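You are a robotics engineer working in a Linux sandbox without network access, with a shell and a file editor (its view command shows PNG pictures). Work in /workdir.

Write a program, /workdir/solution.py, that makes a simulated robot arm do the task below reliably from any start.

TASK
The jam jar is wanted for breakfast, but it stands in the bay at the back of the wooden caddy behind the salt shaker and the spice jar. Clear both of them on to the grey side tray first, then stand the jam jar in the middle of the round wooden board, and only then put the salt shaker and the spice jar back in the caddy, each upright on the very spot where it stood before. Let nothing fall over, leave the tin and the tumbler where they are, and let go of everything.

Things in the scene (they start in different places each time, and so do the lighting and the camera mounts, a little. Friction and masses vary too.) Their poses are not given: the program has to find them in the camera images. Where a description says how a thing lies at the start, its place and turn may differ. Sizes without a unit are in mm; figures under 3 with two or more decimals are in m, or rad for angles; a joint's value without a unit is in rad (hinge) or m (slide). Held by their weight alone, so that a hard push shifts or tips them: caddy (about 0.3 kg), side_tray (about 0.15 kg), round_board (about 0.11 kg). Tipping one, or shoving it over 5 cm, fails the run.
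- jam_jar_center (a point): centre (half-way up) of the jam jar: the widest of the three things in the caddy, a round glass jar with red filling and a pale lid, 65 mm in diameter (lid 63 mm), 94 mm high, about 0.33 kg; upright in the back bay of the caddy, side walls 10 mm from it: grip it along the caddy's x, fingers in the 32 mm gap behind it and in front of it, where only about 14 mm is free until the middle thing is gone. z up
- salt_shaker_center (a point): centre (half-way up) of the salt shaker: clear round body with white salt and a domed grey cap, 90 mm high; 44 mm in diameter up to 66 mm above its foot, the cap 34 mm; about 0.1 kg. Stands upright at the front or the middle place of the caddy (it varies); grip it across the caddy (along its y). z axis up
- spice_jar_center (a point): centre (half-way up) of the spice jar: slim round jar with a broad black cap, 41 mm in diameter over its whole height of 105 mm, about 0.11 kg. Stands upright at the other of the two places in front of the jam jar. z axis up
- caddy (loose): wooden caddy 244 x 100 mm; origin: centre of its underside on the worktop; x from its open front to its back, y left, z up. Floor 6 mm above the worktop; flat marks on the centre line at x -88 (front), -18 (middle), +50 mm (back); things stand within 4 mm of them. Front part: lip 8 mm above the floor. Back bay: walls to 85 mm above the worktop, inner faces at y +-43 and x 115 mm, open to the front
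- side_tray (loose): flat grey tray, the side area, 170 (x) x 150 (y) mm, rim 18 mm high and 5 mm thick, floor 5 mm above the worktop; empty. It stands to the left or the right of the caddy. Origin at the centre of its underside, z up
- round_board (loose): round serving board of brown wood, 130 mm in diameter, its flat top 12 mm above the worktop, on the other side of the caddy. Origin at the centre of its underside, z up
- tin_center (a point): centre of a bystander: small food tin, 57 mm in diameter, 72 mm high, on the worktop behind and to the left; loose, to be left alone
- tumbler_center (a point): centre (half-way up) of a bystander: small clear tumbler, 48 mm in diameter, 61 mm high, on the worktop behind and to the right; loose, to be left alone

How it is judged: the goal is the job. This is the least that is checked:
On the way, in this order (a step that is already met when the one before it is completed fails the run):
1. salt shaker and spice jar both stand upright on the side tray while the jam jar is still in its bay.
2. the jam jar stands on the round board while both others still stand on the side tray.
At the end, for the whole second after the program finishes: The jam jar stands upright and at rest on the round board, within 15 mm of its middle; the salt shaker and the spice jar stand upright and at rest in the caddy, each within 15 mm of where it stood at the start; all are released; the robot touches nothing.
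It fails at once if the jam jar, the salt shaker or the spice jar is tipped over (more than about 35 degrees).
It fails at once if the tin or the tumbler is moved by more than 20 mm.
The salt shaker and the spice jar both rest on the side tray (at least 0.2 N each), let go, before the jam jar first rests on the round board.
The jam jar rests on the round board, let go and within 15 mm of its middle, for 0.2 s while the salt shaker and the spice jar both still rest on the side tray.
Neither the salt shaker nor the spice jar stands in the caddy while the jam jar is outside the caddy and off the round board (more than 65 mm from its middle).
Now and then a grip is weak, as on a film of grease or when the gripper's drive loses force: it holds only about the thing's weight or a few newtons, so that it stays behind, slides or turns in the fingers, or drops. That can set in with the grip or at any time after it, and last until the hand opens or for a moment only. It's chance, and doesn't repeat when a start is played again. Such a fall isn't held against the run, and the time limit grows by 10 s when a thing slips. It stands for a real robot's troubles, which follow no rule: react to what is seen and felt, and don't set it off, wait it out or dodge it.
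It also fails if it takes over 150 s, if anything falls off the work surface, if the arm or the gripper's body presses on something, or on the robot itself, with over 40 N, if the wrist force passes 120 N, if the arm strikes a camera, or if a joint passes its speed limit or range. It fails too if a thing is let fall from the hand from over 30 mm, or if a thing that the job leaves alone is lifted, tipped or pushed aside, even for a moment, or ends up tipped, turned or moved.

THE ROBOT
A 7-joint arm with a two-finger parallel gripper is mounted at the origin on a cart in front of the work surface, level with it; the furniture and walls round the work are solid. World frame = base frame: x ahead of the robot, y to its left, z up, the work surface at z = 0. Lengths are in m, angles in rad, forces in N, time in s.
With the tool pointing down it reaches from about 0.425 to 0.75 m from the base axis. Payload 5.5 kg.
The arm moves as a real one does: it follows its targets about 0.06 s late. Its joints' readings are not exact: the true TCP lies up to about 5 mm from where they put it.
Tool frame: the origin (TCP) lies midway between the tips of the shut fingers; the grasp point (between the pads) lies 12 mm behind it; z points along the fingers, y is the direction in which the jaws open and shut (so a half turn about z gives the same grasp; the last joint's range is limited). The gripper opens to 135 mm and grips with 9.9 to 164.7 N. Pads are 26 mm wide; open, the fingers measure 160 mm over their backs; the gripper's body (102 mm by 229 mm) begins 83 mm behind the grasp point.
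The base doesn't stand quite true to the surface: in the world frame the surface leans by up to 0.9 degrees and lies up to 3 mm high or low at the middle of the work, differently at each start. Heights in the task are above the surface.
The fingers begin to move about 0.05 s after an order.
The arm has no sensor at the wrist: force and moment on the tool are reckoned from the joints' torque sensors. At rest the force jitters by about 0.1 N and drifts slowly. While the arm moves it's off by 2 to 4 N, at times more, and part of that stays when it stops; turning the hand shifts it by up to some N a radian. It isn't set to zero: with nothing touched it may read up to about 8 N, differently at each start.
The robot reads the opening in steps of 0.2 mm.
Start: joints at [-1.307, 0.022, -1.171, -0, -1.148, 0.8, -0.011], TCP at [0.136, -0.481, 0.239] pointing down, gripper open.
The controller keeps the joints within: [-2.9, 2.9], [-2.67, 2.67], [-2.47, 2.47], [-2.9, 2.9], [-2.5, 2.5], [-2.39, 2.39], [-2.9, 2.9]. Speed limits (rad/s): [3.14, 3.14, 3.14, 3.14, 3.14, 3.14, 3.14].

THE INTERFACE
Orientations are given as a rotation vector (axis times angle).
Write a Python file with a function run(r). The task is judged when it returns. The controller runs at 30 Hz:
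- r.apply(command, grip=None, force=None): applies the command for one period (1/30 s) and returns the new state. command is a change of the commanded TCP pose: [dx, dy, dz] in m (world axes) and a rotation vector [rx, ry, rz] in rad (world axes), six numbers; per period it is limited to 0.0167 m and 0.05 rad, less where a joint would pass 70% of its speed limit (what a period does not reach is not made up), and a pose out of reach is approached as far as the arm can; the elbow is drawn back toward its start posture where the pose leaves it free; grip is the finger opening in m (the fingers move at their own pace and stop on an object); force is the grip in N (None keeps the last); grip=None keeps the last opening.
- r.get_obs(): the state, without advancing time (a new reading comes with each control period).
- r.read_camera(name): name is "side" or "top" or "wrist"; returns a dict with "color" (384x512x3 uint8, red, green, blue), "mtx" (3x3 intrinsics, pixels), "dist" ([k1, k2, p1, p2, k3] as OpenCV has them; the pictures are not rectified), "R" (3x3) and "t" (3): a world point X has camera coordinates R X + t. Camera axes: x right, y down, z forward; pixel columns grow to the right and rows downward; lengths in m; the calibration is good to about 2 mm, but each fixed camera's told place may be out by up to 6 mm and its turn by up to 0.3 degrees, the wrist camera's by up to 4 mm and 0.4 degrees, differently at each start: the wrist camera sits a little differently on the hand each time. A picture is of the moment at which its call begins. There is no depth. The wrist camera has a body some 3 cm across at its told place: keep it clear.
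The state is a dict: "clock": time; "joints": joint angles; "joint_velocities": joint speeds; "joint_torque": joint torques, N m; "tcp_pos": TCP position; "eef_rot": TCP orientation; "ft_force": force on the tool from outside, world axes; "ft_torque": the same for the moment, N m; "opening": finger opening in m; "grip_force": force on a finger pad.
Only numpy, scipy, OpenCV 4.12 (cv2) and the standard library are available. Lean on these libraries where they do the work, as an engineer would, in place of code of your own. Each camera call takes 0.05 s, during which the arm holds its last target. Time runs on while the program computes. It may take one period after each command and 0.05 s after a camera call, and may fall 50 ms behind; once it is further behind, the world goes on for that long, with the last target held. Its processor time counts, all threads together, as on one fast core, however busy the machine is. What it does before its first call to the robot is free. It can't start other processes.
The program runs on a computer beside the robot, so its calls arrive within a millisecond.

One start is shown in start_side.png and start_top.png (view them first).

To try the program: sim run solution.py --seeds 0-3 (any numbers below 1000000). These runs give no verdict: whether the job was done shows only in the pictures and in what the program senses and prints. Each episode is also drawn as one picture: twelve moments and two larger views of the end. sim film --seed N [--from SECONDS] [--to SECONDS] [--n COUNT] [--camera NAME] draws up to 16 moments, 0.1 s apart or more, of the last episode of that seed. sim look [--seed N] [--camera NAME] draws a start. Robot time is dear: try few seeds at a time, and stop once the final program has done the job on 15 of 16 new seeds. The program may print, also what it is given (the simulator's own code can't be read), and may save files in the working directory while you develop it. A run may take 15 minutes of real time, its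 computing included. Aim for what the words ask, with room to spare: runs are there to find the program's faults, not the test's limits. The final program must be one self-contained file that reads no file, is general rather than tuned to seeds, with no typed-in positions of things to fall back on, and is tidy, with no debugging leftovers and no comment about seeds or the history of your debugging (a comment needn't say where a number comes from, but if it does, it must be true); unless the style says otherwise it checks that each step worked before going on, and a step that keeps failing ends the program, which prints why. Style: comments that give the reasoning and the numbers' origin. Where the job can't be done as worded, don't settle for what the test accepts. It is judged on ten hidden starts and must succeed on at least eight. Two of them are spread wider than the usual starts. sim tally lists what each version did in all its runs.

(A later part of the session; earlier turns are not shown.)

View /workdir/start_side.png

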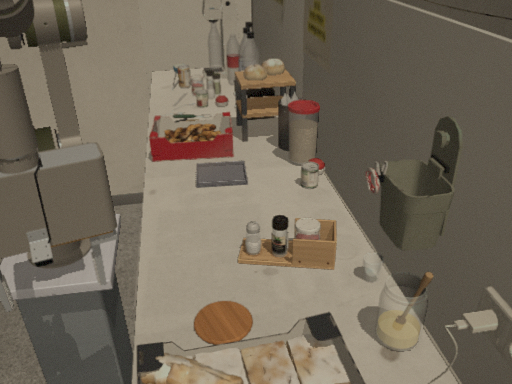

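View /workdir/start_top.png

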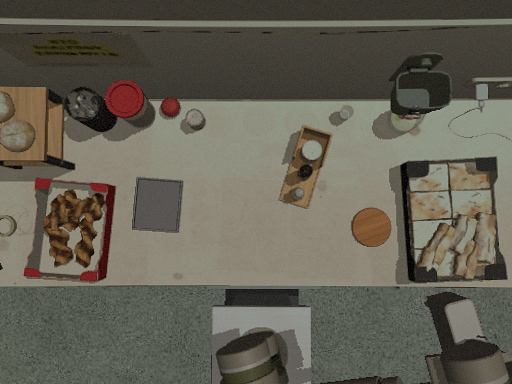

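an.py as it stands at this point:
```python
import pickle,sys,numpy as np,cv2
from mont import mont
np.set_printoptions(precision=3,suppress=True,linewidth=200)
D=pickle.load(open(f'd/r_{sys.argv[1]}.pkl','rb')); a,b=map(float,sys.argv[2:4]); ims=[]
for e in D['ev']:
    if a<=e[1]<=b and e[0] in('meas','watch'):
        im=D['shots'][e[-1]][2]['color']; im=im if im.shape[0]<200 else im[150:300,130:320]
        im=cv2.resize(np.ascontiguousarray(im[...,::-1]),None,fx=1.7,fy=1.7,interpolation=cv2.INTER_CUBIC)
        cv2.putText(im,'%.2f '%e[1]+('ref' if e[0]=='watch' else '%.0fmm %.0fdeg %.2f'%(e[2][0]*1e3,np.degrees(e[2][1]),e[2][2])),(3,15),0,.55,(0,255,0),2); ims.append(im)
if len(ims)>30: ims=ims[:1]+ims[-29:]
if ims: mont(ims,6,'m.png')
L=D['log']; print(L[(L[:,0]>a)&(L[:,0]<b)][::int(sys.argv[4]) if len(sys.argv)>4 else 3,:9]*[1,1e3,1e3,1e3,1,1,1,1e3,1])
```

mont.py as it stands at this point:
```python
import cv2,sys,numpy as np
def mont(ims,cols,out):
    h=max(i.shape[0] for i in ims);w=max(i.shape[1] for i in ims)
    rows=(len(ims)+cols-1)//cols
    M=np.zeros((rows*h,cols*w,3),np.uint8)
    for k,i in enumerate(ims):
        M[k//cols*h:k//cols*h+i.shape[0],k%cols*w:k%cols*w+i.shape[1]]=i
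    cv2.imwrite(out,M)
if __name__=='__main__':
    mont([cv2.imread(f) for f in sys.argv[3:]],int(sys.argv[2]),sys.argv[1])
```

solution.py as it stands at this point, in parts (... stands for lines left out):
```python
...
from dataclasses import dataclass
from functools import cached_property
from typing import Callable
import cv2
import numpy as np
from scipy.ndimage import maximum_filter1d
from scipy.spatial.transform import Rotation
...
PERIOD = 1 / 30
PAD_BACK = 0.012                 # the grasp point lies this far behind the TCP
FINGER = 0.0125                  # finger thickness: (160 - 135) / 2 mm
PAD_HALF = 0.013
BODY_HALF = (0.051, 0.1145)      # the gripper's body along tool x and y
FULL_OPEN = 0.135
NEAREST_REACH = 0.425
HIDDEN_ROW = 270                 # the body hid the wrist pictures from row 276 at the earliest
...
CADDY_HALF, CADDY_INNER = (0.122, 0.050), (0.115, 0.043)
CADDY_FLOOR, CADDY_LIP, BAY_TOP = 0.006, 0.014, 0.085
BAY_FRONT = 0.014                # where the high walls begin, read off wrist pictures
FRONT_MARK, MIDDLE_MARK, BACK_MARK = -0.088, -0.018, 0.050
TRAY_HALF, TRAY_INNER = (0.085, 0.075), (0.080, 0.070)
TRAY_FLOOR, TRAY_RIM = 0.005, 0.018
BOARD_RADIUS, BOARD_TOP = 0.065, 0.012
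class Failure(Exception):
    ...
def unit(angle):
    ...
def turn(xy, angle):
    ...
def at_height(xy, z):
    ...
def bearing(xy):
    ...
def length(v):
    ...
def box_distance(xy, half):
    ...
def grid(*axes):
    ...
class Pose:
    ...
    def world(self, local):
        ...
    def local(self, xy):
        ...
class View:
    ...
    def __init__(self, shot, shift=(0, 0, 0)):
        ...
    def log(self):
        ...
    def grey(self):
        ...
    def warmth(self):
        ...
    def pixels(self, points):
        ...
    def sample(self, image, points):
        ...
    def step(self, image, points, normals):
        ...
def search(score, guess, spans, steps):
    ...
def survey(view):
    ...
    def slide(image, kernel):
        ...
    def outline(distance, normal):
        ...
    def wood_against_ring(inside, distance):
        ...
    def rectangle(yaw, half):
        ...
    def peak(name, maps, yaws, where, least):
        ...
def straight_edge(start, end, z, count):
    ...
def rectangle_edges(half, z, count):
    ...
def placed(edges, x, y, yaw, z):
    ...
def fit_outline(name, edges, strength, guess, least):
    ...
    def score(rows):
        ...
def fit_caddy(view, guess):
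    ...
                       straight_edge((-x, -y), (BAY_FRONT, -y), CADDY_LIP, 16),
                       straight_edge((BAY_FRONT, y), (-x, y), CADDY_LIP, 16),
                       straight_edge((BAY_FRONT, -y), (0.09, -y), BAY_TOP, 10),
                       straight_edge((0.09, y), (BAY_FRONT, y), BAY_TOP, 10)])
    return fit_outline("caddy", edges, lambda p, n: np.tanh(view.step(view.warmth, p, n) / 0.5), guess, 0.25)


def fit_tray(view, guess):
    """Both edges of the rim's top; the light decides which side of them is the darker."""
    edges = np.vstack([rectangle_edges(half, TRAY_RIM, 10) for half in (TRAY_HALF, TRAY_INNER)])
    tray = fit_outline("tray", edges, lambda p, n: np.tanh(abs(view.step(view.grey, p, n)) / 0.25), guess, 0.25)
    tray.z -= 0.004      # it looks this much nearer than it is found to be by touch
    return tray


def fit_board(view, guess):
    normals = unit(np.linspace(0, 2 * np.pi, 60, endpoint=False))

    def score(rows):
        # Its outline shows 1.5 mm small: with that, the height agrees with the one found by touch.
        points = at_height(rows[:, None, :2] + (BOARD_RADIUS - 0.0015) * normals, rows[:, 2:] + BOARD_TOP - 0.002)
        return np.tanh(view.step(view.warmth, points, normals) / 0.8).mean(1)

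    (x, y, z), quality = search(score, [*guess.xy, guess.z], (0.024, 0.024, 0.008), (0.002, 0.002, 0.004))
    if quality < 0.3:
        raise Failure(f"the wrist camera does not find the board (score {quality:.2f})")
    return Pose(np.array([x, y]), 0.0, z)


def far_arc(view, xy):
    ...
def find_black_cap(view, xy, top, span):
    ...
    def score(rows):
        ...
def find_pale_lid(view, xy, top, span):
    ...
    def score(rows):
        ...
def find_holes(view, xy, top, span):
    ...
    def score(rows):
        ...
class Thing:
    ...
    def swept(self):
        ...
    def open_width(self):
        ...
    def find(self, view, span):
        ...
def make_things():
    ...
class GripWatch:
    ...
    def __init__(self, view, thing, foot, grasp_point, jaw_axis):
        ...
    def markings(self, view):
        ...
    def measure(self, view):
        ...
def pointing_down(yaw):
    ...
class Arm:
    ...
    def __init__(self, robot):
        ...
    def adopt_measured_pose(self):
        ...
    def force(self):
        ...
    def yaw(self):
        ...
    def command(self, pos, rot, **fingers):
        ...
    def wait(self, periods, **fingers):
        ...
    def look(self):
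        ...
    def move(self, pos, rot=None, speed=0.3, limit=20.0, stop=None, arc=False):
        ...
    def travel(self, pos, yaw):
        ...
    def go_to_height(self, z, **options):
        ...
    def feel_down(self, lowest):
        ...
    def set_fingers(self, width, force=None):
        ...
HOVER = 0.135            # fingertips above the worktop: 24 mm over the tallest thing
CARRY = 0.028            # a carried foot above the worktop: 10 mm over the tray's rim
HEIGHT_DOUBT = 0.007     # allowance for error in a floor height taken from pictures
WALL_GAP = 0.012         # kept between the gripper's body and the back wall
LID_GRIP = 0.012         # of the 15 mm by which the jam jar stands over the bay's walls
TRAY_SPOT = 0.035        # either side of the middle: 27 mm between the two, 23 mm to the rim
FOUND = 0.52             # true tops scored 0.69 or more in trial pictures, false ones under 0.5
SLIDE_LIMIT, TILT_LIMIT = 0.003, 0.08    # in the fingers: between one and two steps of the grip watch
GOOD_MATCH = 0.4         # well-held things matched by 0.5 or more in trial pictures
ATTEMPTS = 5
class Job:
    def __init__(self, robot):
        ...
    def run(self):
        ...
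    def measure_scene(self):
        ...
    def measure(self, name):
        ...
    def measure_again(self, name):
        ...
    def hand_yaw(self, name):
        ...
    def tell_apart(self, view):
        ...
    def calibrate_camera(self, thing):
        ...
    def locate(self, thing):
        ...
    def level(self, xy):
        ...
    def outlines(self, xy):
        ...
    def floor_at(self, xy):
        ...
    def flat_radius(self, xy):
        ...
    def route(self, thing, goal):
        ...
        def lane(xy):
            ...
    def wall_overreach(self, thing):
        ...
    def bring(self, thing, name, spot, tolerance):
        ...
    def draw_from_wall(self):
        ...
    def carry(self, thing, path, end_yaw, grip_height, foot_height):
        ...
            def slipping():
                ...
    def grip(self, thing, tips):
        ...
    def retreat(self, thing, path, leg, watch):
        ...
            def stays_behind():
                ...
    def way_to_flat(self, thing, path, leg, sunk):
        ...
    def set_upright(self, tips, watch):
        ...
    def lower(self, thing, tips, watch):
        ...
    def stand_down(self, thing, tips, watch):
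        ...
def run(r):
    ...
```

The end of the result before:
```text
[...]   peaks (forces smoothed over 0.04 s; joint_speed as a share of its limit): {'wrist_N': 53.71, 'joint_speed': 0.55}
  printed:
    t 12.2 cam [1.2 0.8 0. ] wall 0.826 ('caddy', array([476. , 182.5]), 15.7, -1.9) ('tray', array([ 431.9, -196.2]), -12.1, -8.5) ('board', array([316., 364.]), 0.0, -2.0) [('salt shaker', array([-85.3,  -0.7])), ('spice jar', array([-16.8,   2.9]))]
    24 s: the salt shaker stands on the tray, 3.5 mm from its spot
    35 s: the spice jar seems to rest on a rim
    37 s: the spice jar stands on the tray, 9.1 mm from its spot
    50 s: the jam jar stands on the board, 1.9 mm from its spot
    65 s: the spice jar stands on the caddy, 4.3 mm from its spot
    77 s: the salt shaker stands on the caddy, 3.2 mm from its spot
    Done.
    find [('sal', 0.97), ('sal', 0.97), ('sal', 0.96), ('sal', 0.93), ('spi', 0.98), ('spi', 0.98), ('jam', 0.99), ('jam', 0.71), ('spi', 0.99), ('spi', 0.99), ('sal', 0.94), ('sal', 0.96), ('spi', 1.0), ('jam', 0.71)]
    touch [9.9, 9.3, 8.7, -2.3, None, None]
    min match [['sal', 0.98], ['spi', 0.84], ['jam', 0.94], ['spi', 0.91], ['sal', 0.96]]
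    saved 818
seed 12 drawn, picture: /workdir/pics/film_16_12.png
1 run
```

```bash
cd /workdir; python3 an.py 1877 32.5 39 2 | cut -c1-80; cat > t4.py <<'E'
from solution import *; import pickle
from mont import mont
ims=[]
for k,z in [(1607,-2.1),(1307,-.7),(297,-2.3),(1877,-5.2),(1772,-3),(616,-5.6),(818,1)]:
    D=pickle.load(open(f'd/r_{k}.pkl','rb')); first=[e for e in D['ev'] if e[0]=='watch'][0][-1]
    c,t,b,w=survey(View(D['shots'][0][2]))
    i=[i for i in range(1,first) if np.linalg.norm(D['shots'][i][3]['tcp_pos'][:2]-t.xy)<.05][0]
    v=View(D['shots'][i][2]); T=fit_tray(v,t)
    g=grid(np.arange(-.1,.1,.0004),np.arange(-.09,.09,.0004))
    im=v.sample(np.ascontiguousarray(v.color[...,::-1]),at_height(T.world(g),z*1e-3+.018))
    for h in(TRAY_HALF,TRAY_INNER):
        for a in(-1,1):
            r=int((.1+a*h[0])/.0004);cc=int((.09+a*h[1])/.0004); im[r,200:250]=(0,255,0); im[220:280,cc]=(0,255,0)
    ims.append(im); print(k,z,round(T.z*1e3,1))
mont(ims,4,'m1.png')
E
python3 t4.py
```

View /workdir/m.png

View /workdir/m1.png

View /workdir/pics/film_14_4.png

```text
[[ 32.508 713.896 -38.894 130.827  -2.226  -1.861  -3.136  64.605   0.   ]
 [ 32.575 714.074 -38.621 130.929  -1.55   -1.738  -2.632  51.153   0.   ]
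 [ 32.642 714.177 -38.5   130.894  -1.813  -1.34   -2.016  37.878   0.   ]
 [ 32.708 714.273 -38.462 131.017  -1.854  -1.344  -1.825  25.488   0.   ]
 [ 32.775 714.379 -38.43  131.01   -1.703  -1.69   -1.662  21.417   0.   ]
 [ 32.842 714.477 -38.446 131.05   -2.203  -1.38   -1.465  20.355   0.   ]
 [ 32.908 714.528 -38.428 131.071  -2.271  -1.663  -1.291  20.001   0.   ]
 [ 32.975 714.666 -38.45  131.155  -2.144  -1.746  -1.577  20.001   0.   ]
 [ 33.042 714.795 -38.487 130.929  -1.114  -2.471  -0.542  20.001   0.   ]
 [ 33.108 713.785 -38.383 127.581  -0.289  -1.533   0.947  20.001   0.   ]
 [ 33.175 712.965 -38.393 121.357  -2.574  -2.293   0.188  20.001   0.   ]
 [ 33.242 714.794 -38.472 114.365  -0.448  -1.363  -1.207  20.001   0.   ]
 [ 33.308 716.498 -38.563 108.661  -0.129  -2.344  -0.743  20.001   0.   ]
 [ 33.375 717.318 -38.739 105.439   0.163  -0.21   -2.683  20.001   0.   ]
 [ 33.442 717.619 -39.378 104.988   0.703  -1.205  -1.083  20.001   0.   ]
 [ 33.508 717.864 -39.595 105.015   0.157  -1.044  -0.54   20.001   0.   ]
 [ 33.575 718.278 -39.664 104.676  -0.138  -1.766  -0.707  20.001   0.   ]
 [ 33.642 718.404 -39.658 103.822  -0.281  -2.354  -1.637  20.001   0.   ]
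 [ 33.708 718.405 -39.679 102.957  -0.351  -3.349  -0.325  20.001   0.   ]
 [ 33.775 718.452 -39.593 102.121   0.333  -2.679   0.488  20.001   0.   ]
 [ 33.842 718.546 -39.317 101.298   0.038  -1.969   0.157  20.001   0.   ]
 [ 33.908 718.582 -39.152 100.539  -0.393  -2.12   -0.372  20.001   0.   ]
 [ 33.975 718.606 -39.13  100.251  -2.881  -2.029  13.103  20.001   6.72 ]
 [ 34.042 718.621 -39.096 100.241  -2.911  -1.908  12.608  20.001   6.423]
 [ 34.108 718.601 -39.094 100.214  -2.836  -1.85   12.2    20.001   6.212]
 [ 34.175 718.821 -39.132 100.428  -0.246  -2.276   0.069  20.001   0.188]
 [ 34.242 719.563 -39.139 101.313   0.072  -2.686  -1.228  20.001   0.   ]
 [ 34.308 719.153 -39.155 102.344  -0.275  -1.866  -1.174  24.426   0.   ]
 [ 34.375 718.702 -39.12  103.129   0.198  -1.789  -1.9    35.577   0.   ]
 [ 34.442 718.699 -39.124 103.951  -1.372  -1.09   -1.961  48.498   0.   ]
 [ 34.508 718.728 -39.127 104.569  -1.146  -1.755  -1.872  61.773   0.   ]
 [ 34.575 718.706 -39.078 105.052  -0.473  -1.669  -2.132  75.048   0.   ]
 [ 34.642 718.686 -39.125 105.397  -1.039  -2.034  -1.478  81.066   0.   ]
 [ 34.708 718.659 -39.115 105.603  -0.798  -2.009  -1.428  82.482   0.   ]
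 [ 34.775 718.612 -39.135 105.799  -0.758  -2.212  -2.093  82.836   0.   ]
 [ 34.842 718.55  -39.118 105.808  -0.891  -2.061  -2.293  83.013   0.   ]
 [ 34.908 718.546 -39.101 105.813  -0.705  -2.045  -2.418  83.013   0.   ]
 [ 34.975 718.17  -39.103 104.892   0.389  -1.66   -1.039  83.013   0.   ]
 [ 35.042 718.16  -39.069 100.173  -0.189  -1.736  -0.464  83.013   0.   ]
 [ 35.108 718.694 -39.13   94.865  -1.319  -1.117  -0.939  83.013   0.   ]
 [ 35.175 718.674 -39.12   91.431  -0.897  -1.799  -1.102  83.013   0.   ]
 [ 35.242 718.583 -39.095  90.411  -0.686  -2.407  -0.325  83.013   0.   ]
 [ 35.308 718.644 -39.119  90.094  -0.309  -2.622  -0.193  78.588   0.   ]
 [ 35.375 718.808 -39.121  89.935  -0.042  -3.171  -0.393  67.437   0.   ]
 [ 35.442 718.845 -39.148  89.854  -1.318  -2.811   2.438  62.304  45.002]
 [ 35.508 718.826 -39.13   89.799  -1.319  -2.715   3.811  62.304  45.002]
 [ 35.575 718.817 -39.103  89.744  -0.834  -3.124   0.994  62.658  25.608]
 [ 35.692 719.063 -39.176  89.425  -1.233  -3.363  -0.58   62.835  13.734]
 [ 35.808 719.079 -39.159  89.456  -1.191  -3.218  -0.683  62.835  13.669]
 [ 35.875 719.052 -39.154  89.411  -1.22   -3.25   -0.646  62.835  13.669]
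 [ 36.042 719.057 -39.131  89.399  -1.136  -3.242  -0.556  62.835  13.669]
 [ 36.108 719.038 -39.162  89.433  -1.195  -3.073  -0.499  62.835  13.669]
 [ 36.175 719.064 -39.167  89.462  -1.156  -3.184  -0.542  62.835  13.669]
 [ 36.242 719.061 -39.139  89.408  -1.059  -3.174  -0.612  62.835  13.669]
 [ 36.308 719.023 -39.185  89.459  -1.109  -3.087  -0.627  62.835  13.669]
 [ 36.375 719.044 -39.195  89.389  -1.072  -3.038  -0.472  62.835  13.669]
 [ 36.442 719.024 -39.149  89.433  -1.101  -3.061  -0.569  62.835  13.669]
 [ 36.508 719.542 -39.201  89.033  -1.083  -2.651  -0.117  62.835  13.669]
 [ 36.575 719.863 -39.228  88.05   -0.63   -2.801   0.882  63.012  13.669]
 [ 36.642 719.743 -39.187  86.892  -0.173  -2.459   1.547  63.012  13.669]
 [ 36.708 719.653 -39.166  85.844  -0.393  -2.048   0.847  63.012  13.669]
 [ 36.775 719.666 -39.149  84.928  -1.028  -1.892  12.881  63.012  16.128]
 [ 36.892 719.74  -39.195  84.968  -0.743  -2.085  13.605  63.012  14.051]
 [ 36.958 719.734 -39.17   84.924   1.169  -1.114  17.631  67.26   18.029]
 [ 37.025 719.995 -38.873  85.16    4.759  13.694  29.987  77.526  14.874]
 [ 37.092 719.945 -39.021  85.152   3.462  10.421  29.357  81.42   15.793]
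 [ 37.158 719.933 -38.998  85.146   2.762  10.294  29.139  82.482  15.062]
 [ 37.225 719.944 -38.987  85.173   3.191  11.186  29.634  82.659  15.42 ]
 [ 37.292 719.927 -38.996  85.144   2.966  11.5    29.924  82.659  15.369]
 [ 37.358 719.933 -39.031  85.215   0.895   6.674  16.34   82.836   9.637]]
1607 -2.1 -1.4
1307 -0.7 -1.0
297 -2.3 -2.1
1877 -5.2 -4.8
1772 -3 -11.5
616 -5.6 -4.8
818 1 -8.5
```

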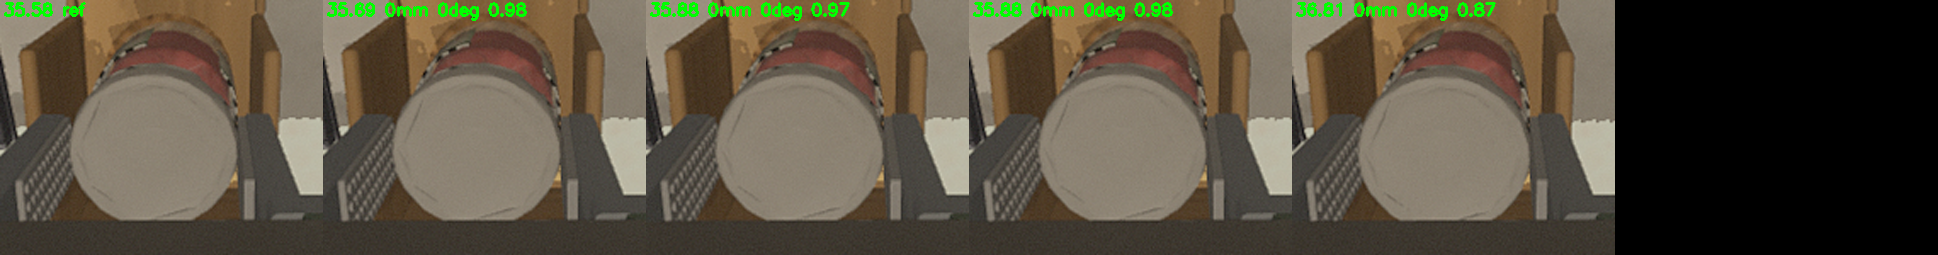

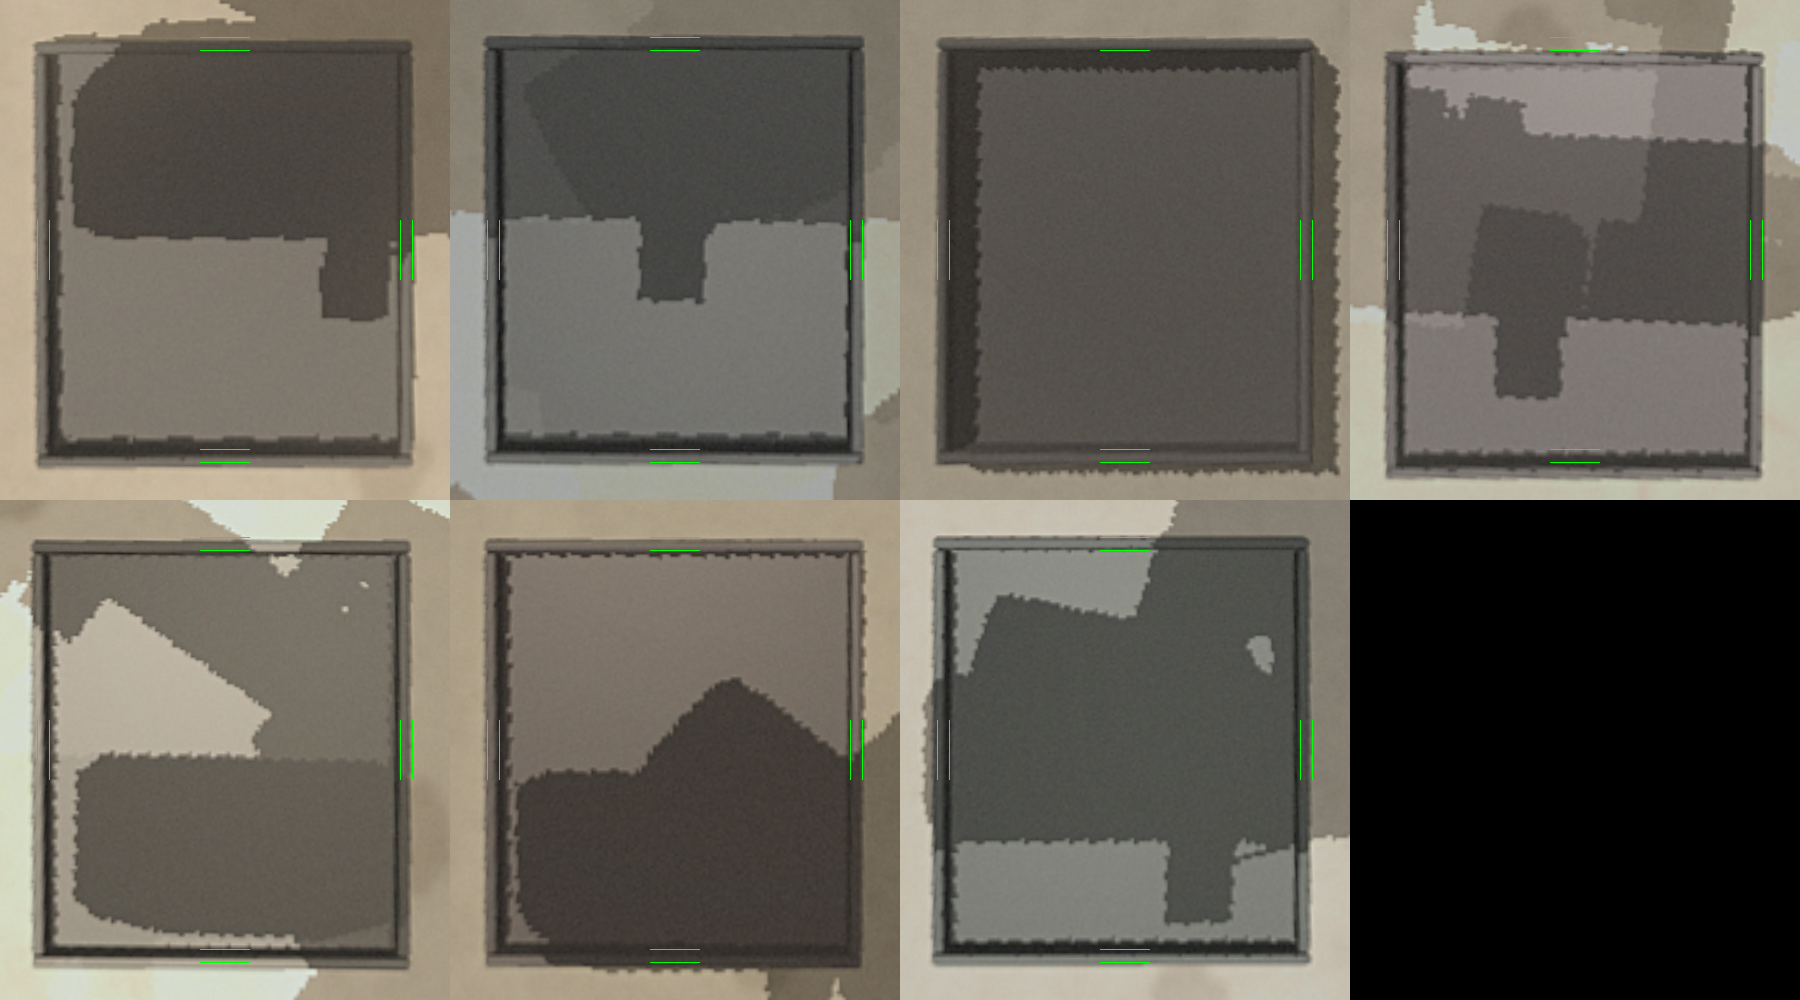

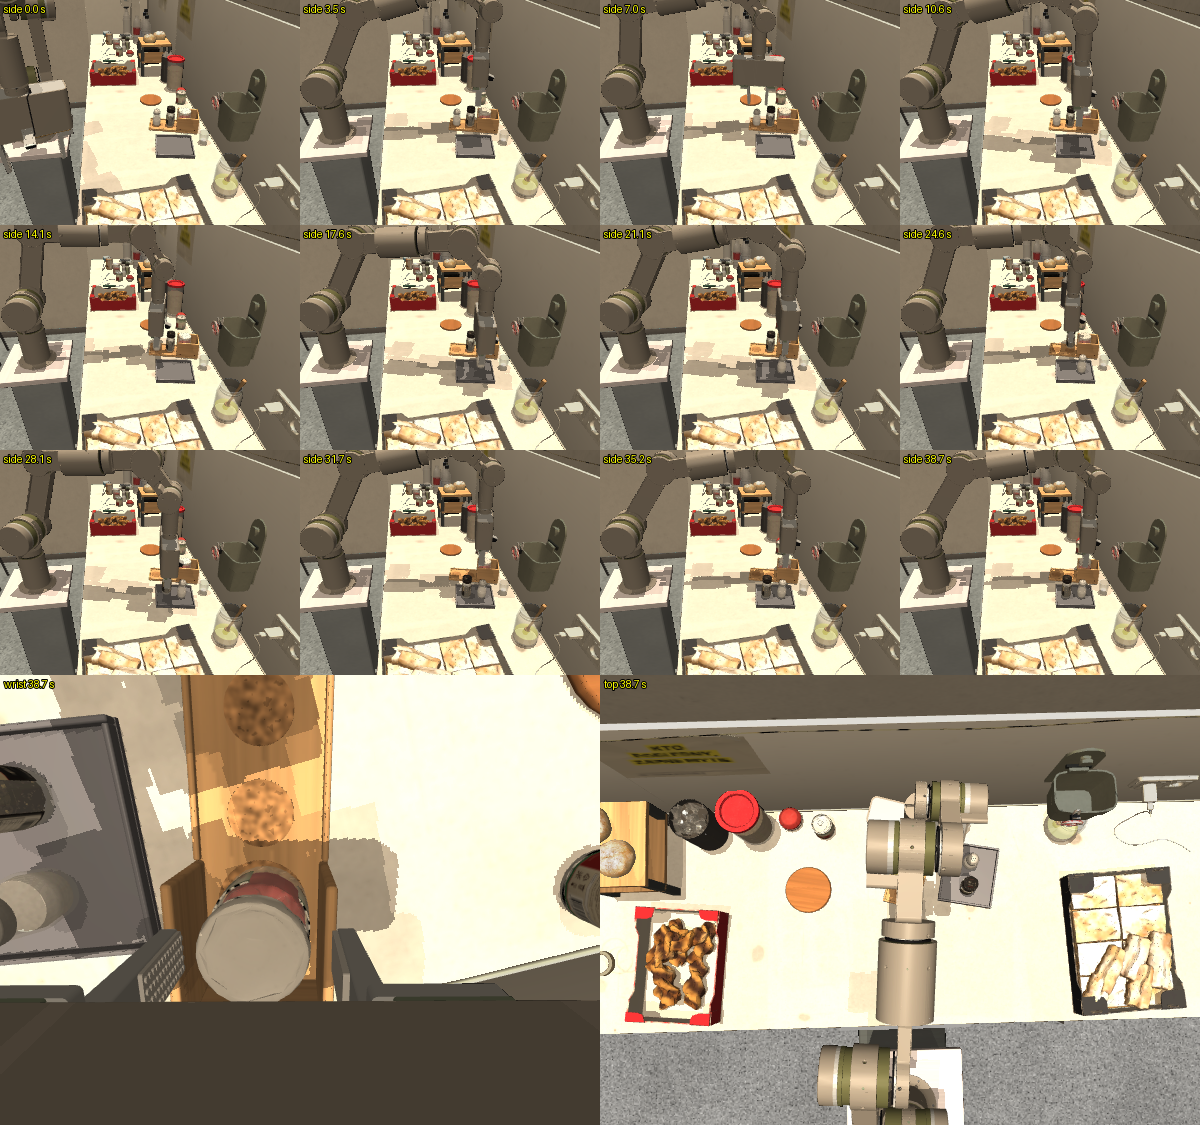

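```bash
cd /workdir; python3 - <<'E'
s=open('solution.py').read()
def rep(a,b):
    global s
    assert s.count(a)==1,a
    s=s.replace(a,b)
a=s.index("def fit_tray("); b=s.index("def fit_board(")
s=s[:a]+'''def fit_tray(view, guess):
    """The worktop is paler than the rim's top, and that is paler than the rim's inner face."""
    edges = np.vstack([rectangle_edges(TRAY_HALF, TRAY_RIM, 14), rectangle_edges(TRAY_INNER, TRAY_RIM, 7)])
    return fit_outline("tray", edges, lambda p, n: np.tanh(-view.step(view.grey, p, n) / 0.4), guess, 0.2)


'''+s[b:]
open('solution.py','w').write(s)
E
python3 t4.py; cat > t5.py <<'E'
from solution import *; import pickle,sys
from mont import mont
ims=[]
for k in sys.argv[1:]:
    D=pickle.load(open(f'd/r_{k}.pkl','rb'))
    for e in [e for e in D['ev'] if e[0]=='find' and e[2]=='jam jar'][-2:][:1]+[e for e in D['ev'] if e[0]=='find' and e[2]=='jam jar' and e[3]<.8][:1]:
        im=cv2.resize(np.ascontiguousarray(D['shots'][e[-1]][2]['color'][120:290,140:310,::-1]),None,fx=2.2,fy=2.2,interpolation=cv2.INTER_CUBIC)
        cv2.putText(im,'%s %.2f'%(k,e[3]),(3,15),0,.55,(0,255,0),2); ims.append(im)
mont(ims,4,'m.png')
E
python3 t5.py 616 818 297 1607 1772
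```

View /workdir/m.png

View /workdir/m1.png

```text
1607 -2.1 1.9
1307 -0.7 4.5
297 -2.3 -0.4
1877 -5.2 -0.8
1772 -3 1.9
616 -5.6 -1.1
818 1 5.6
```

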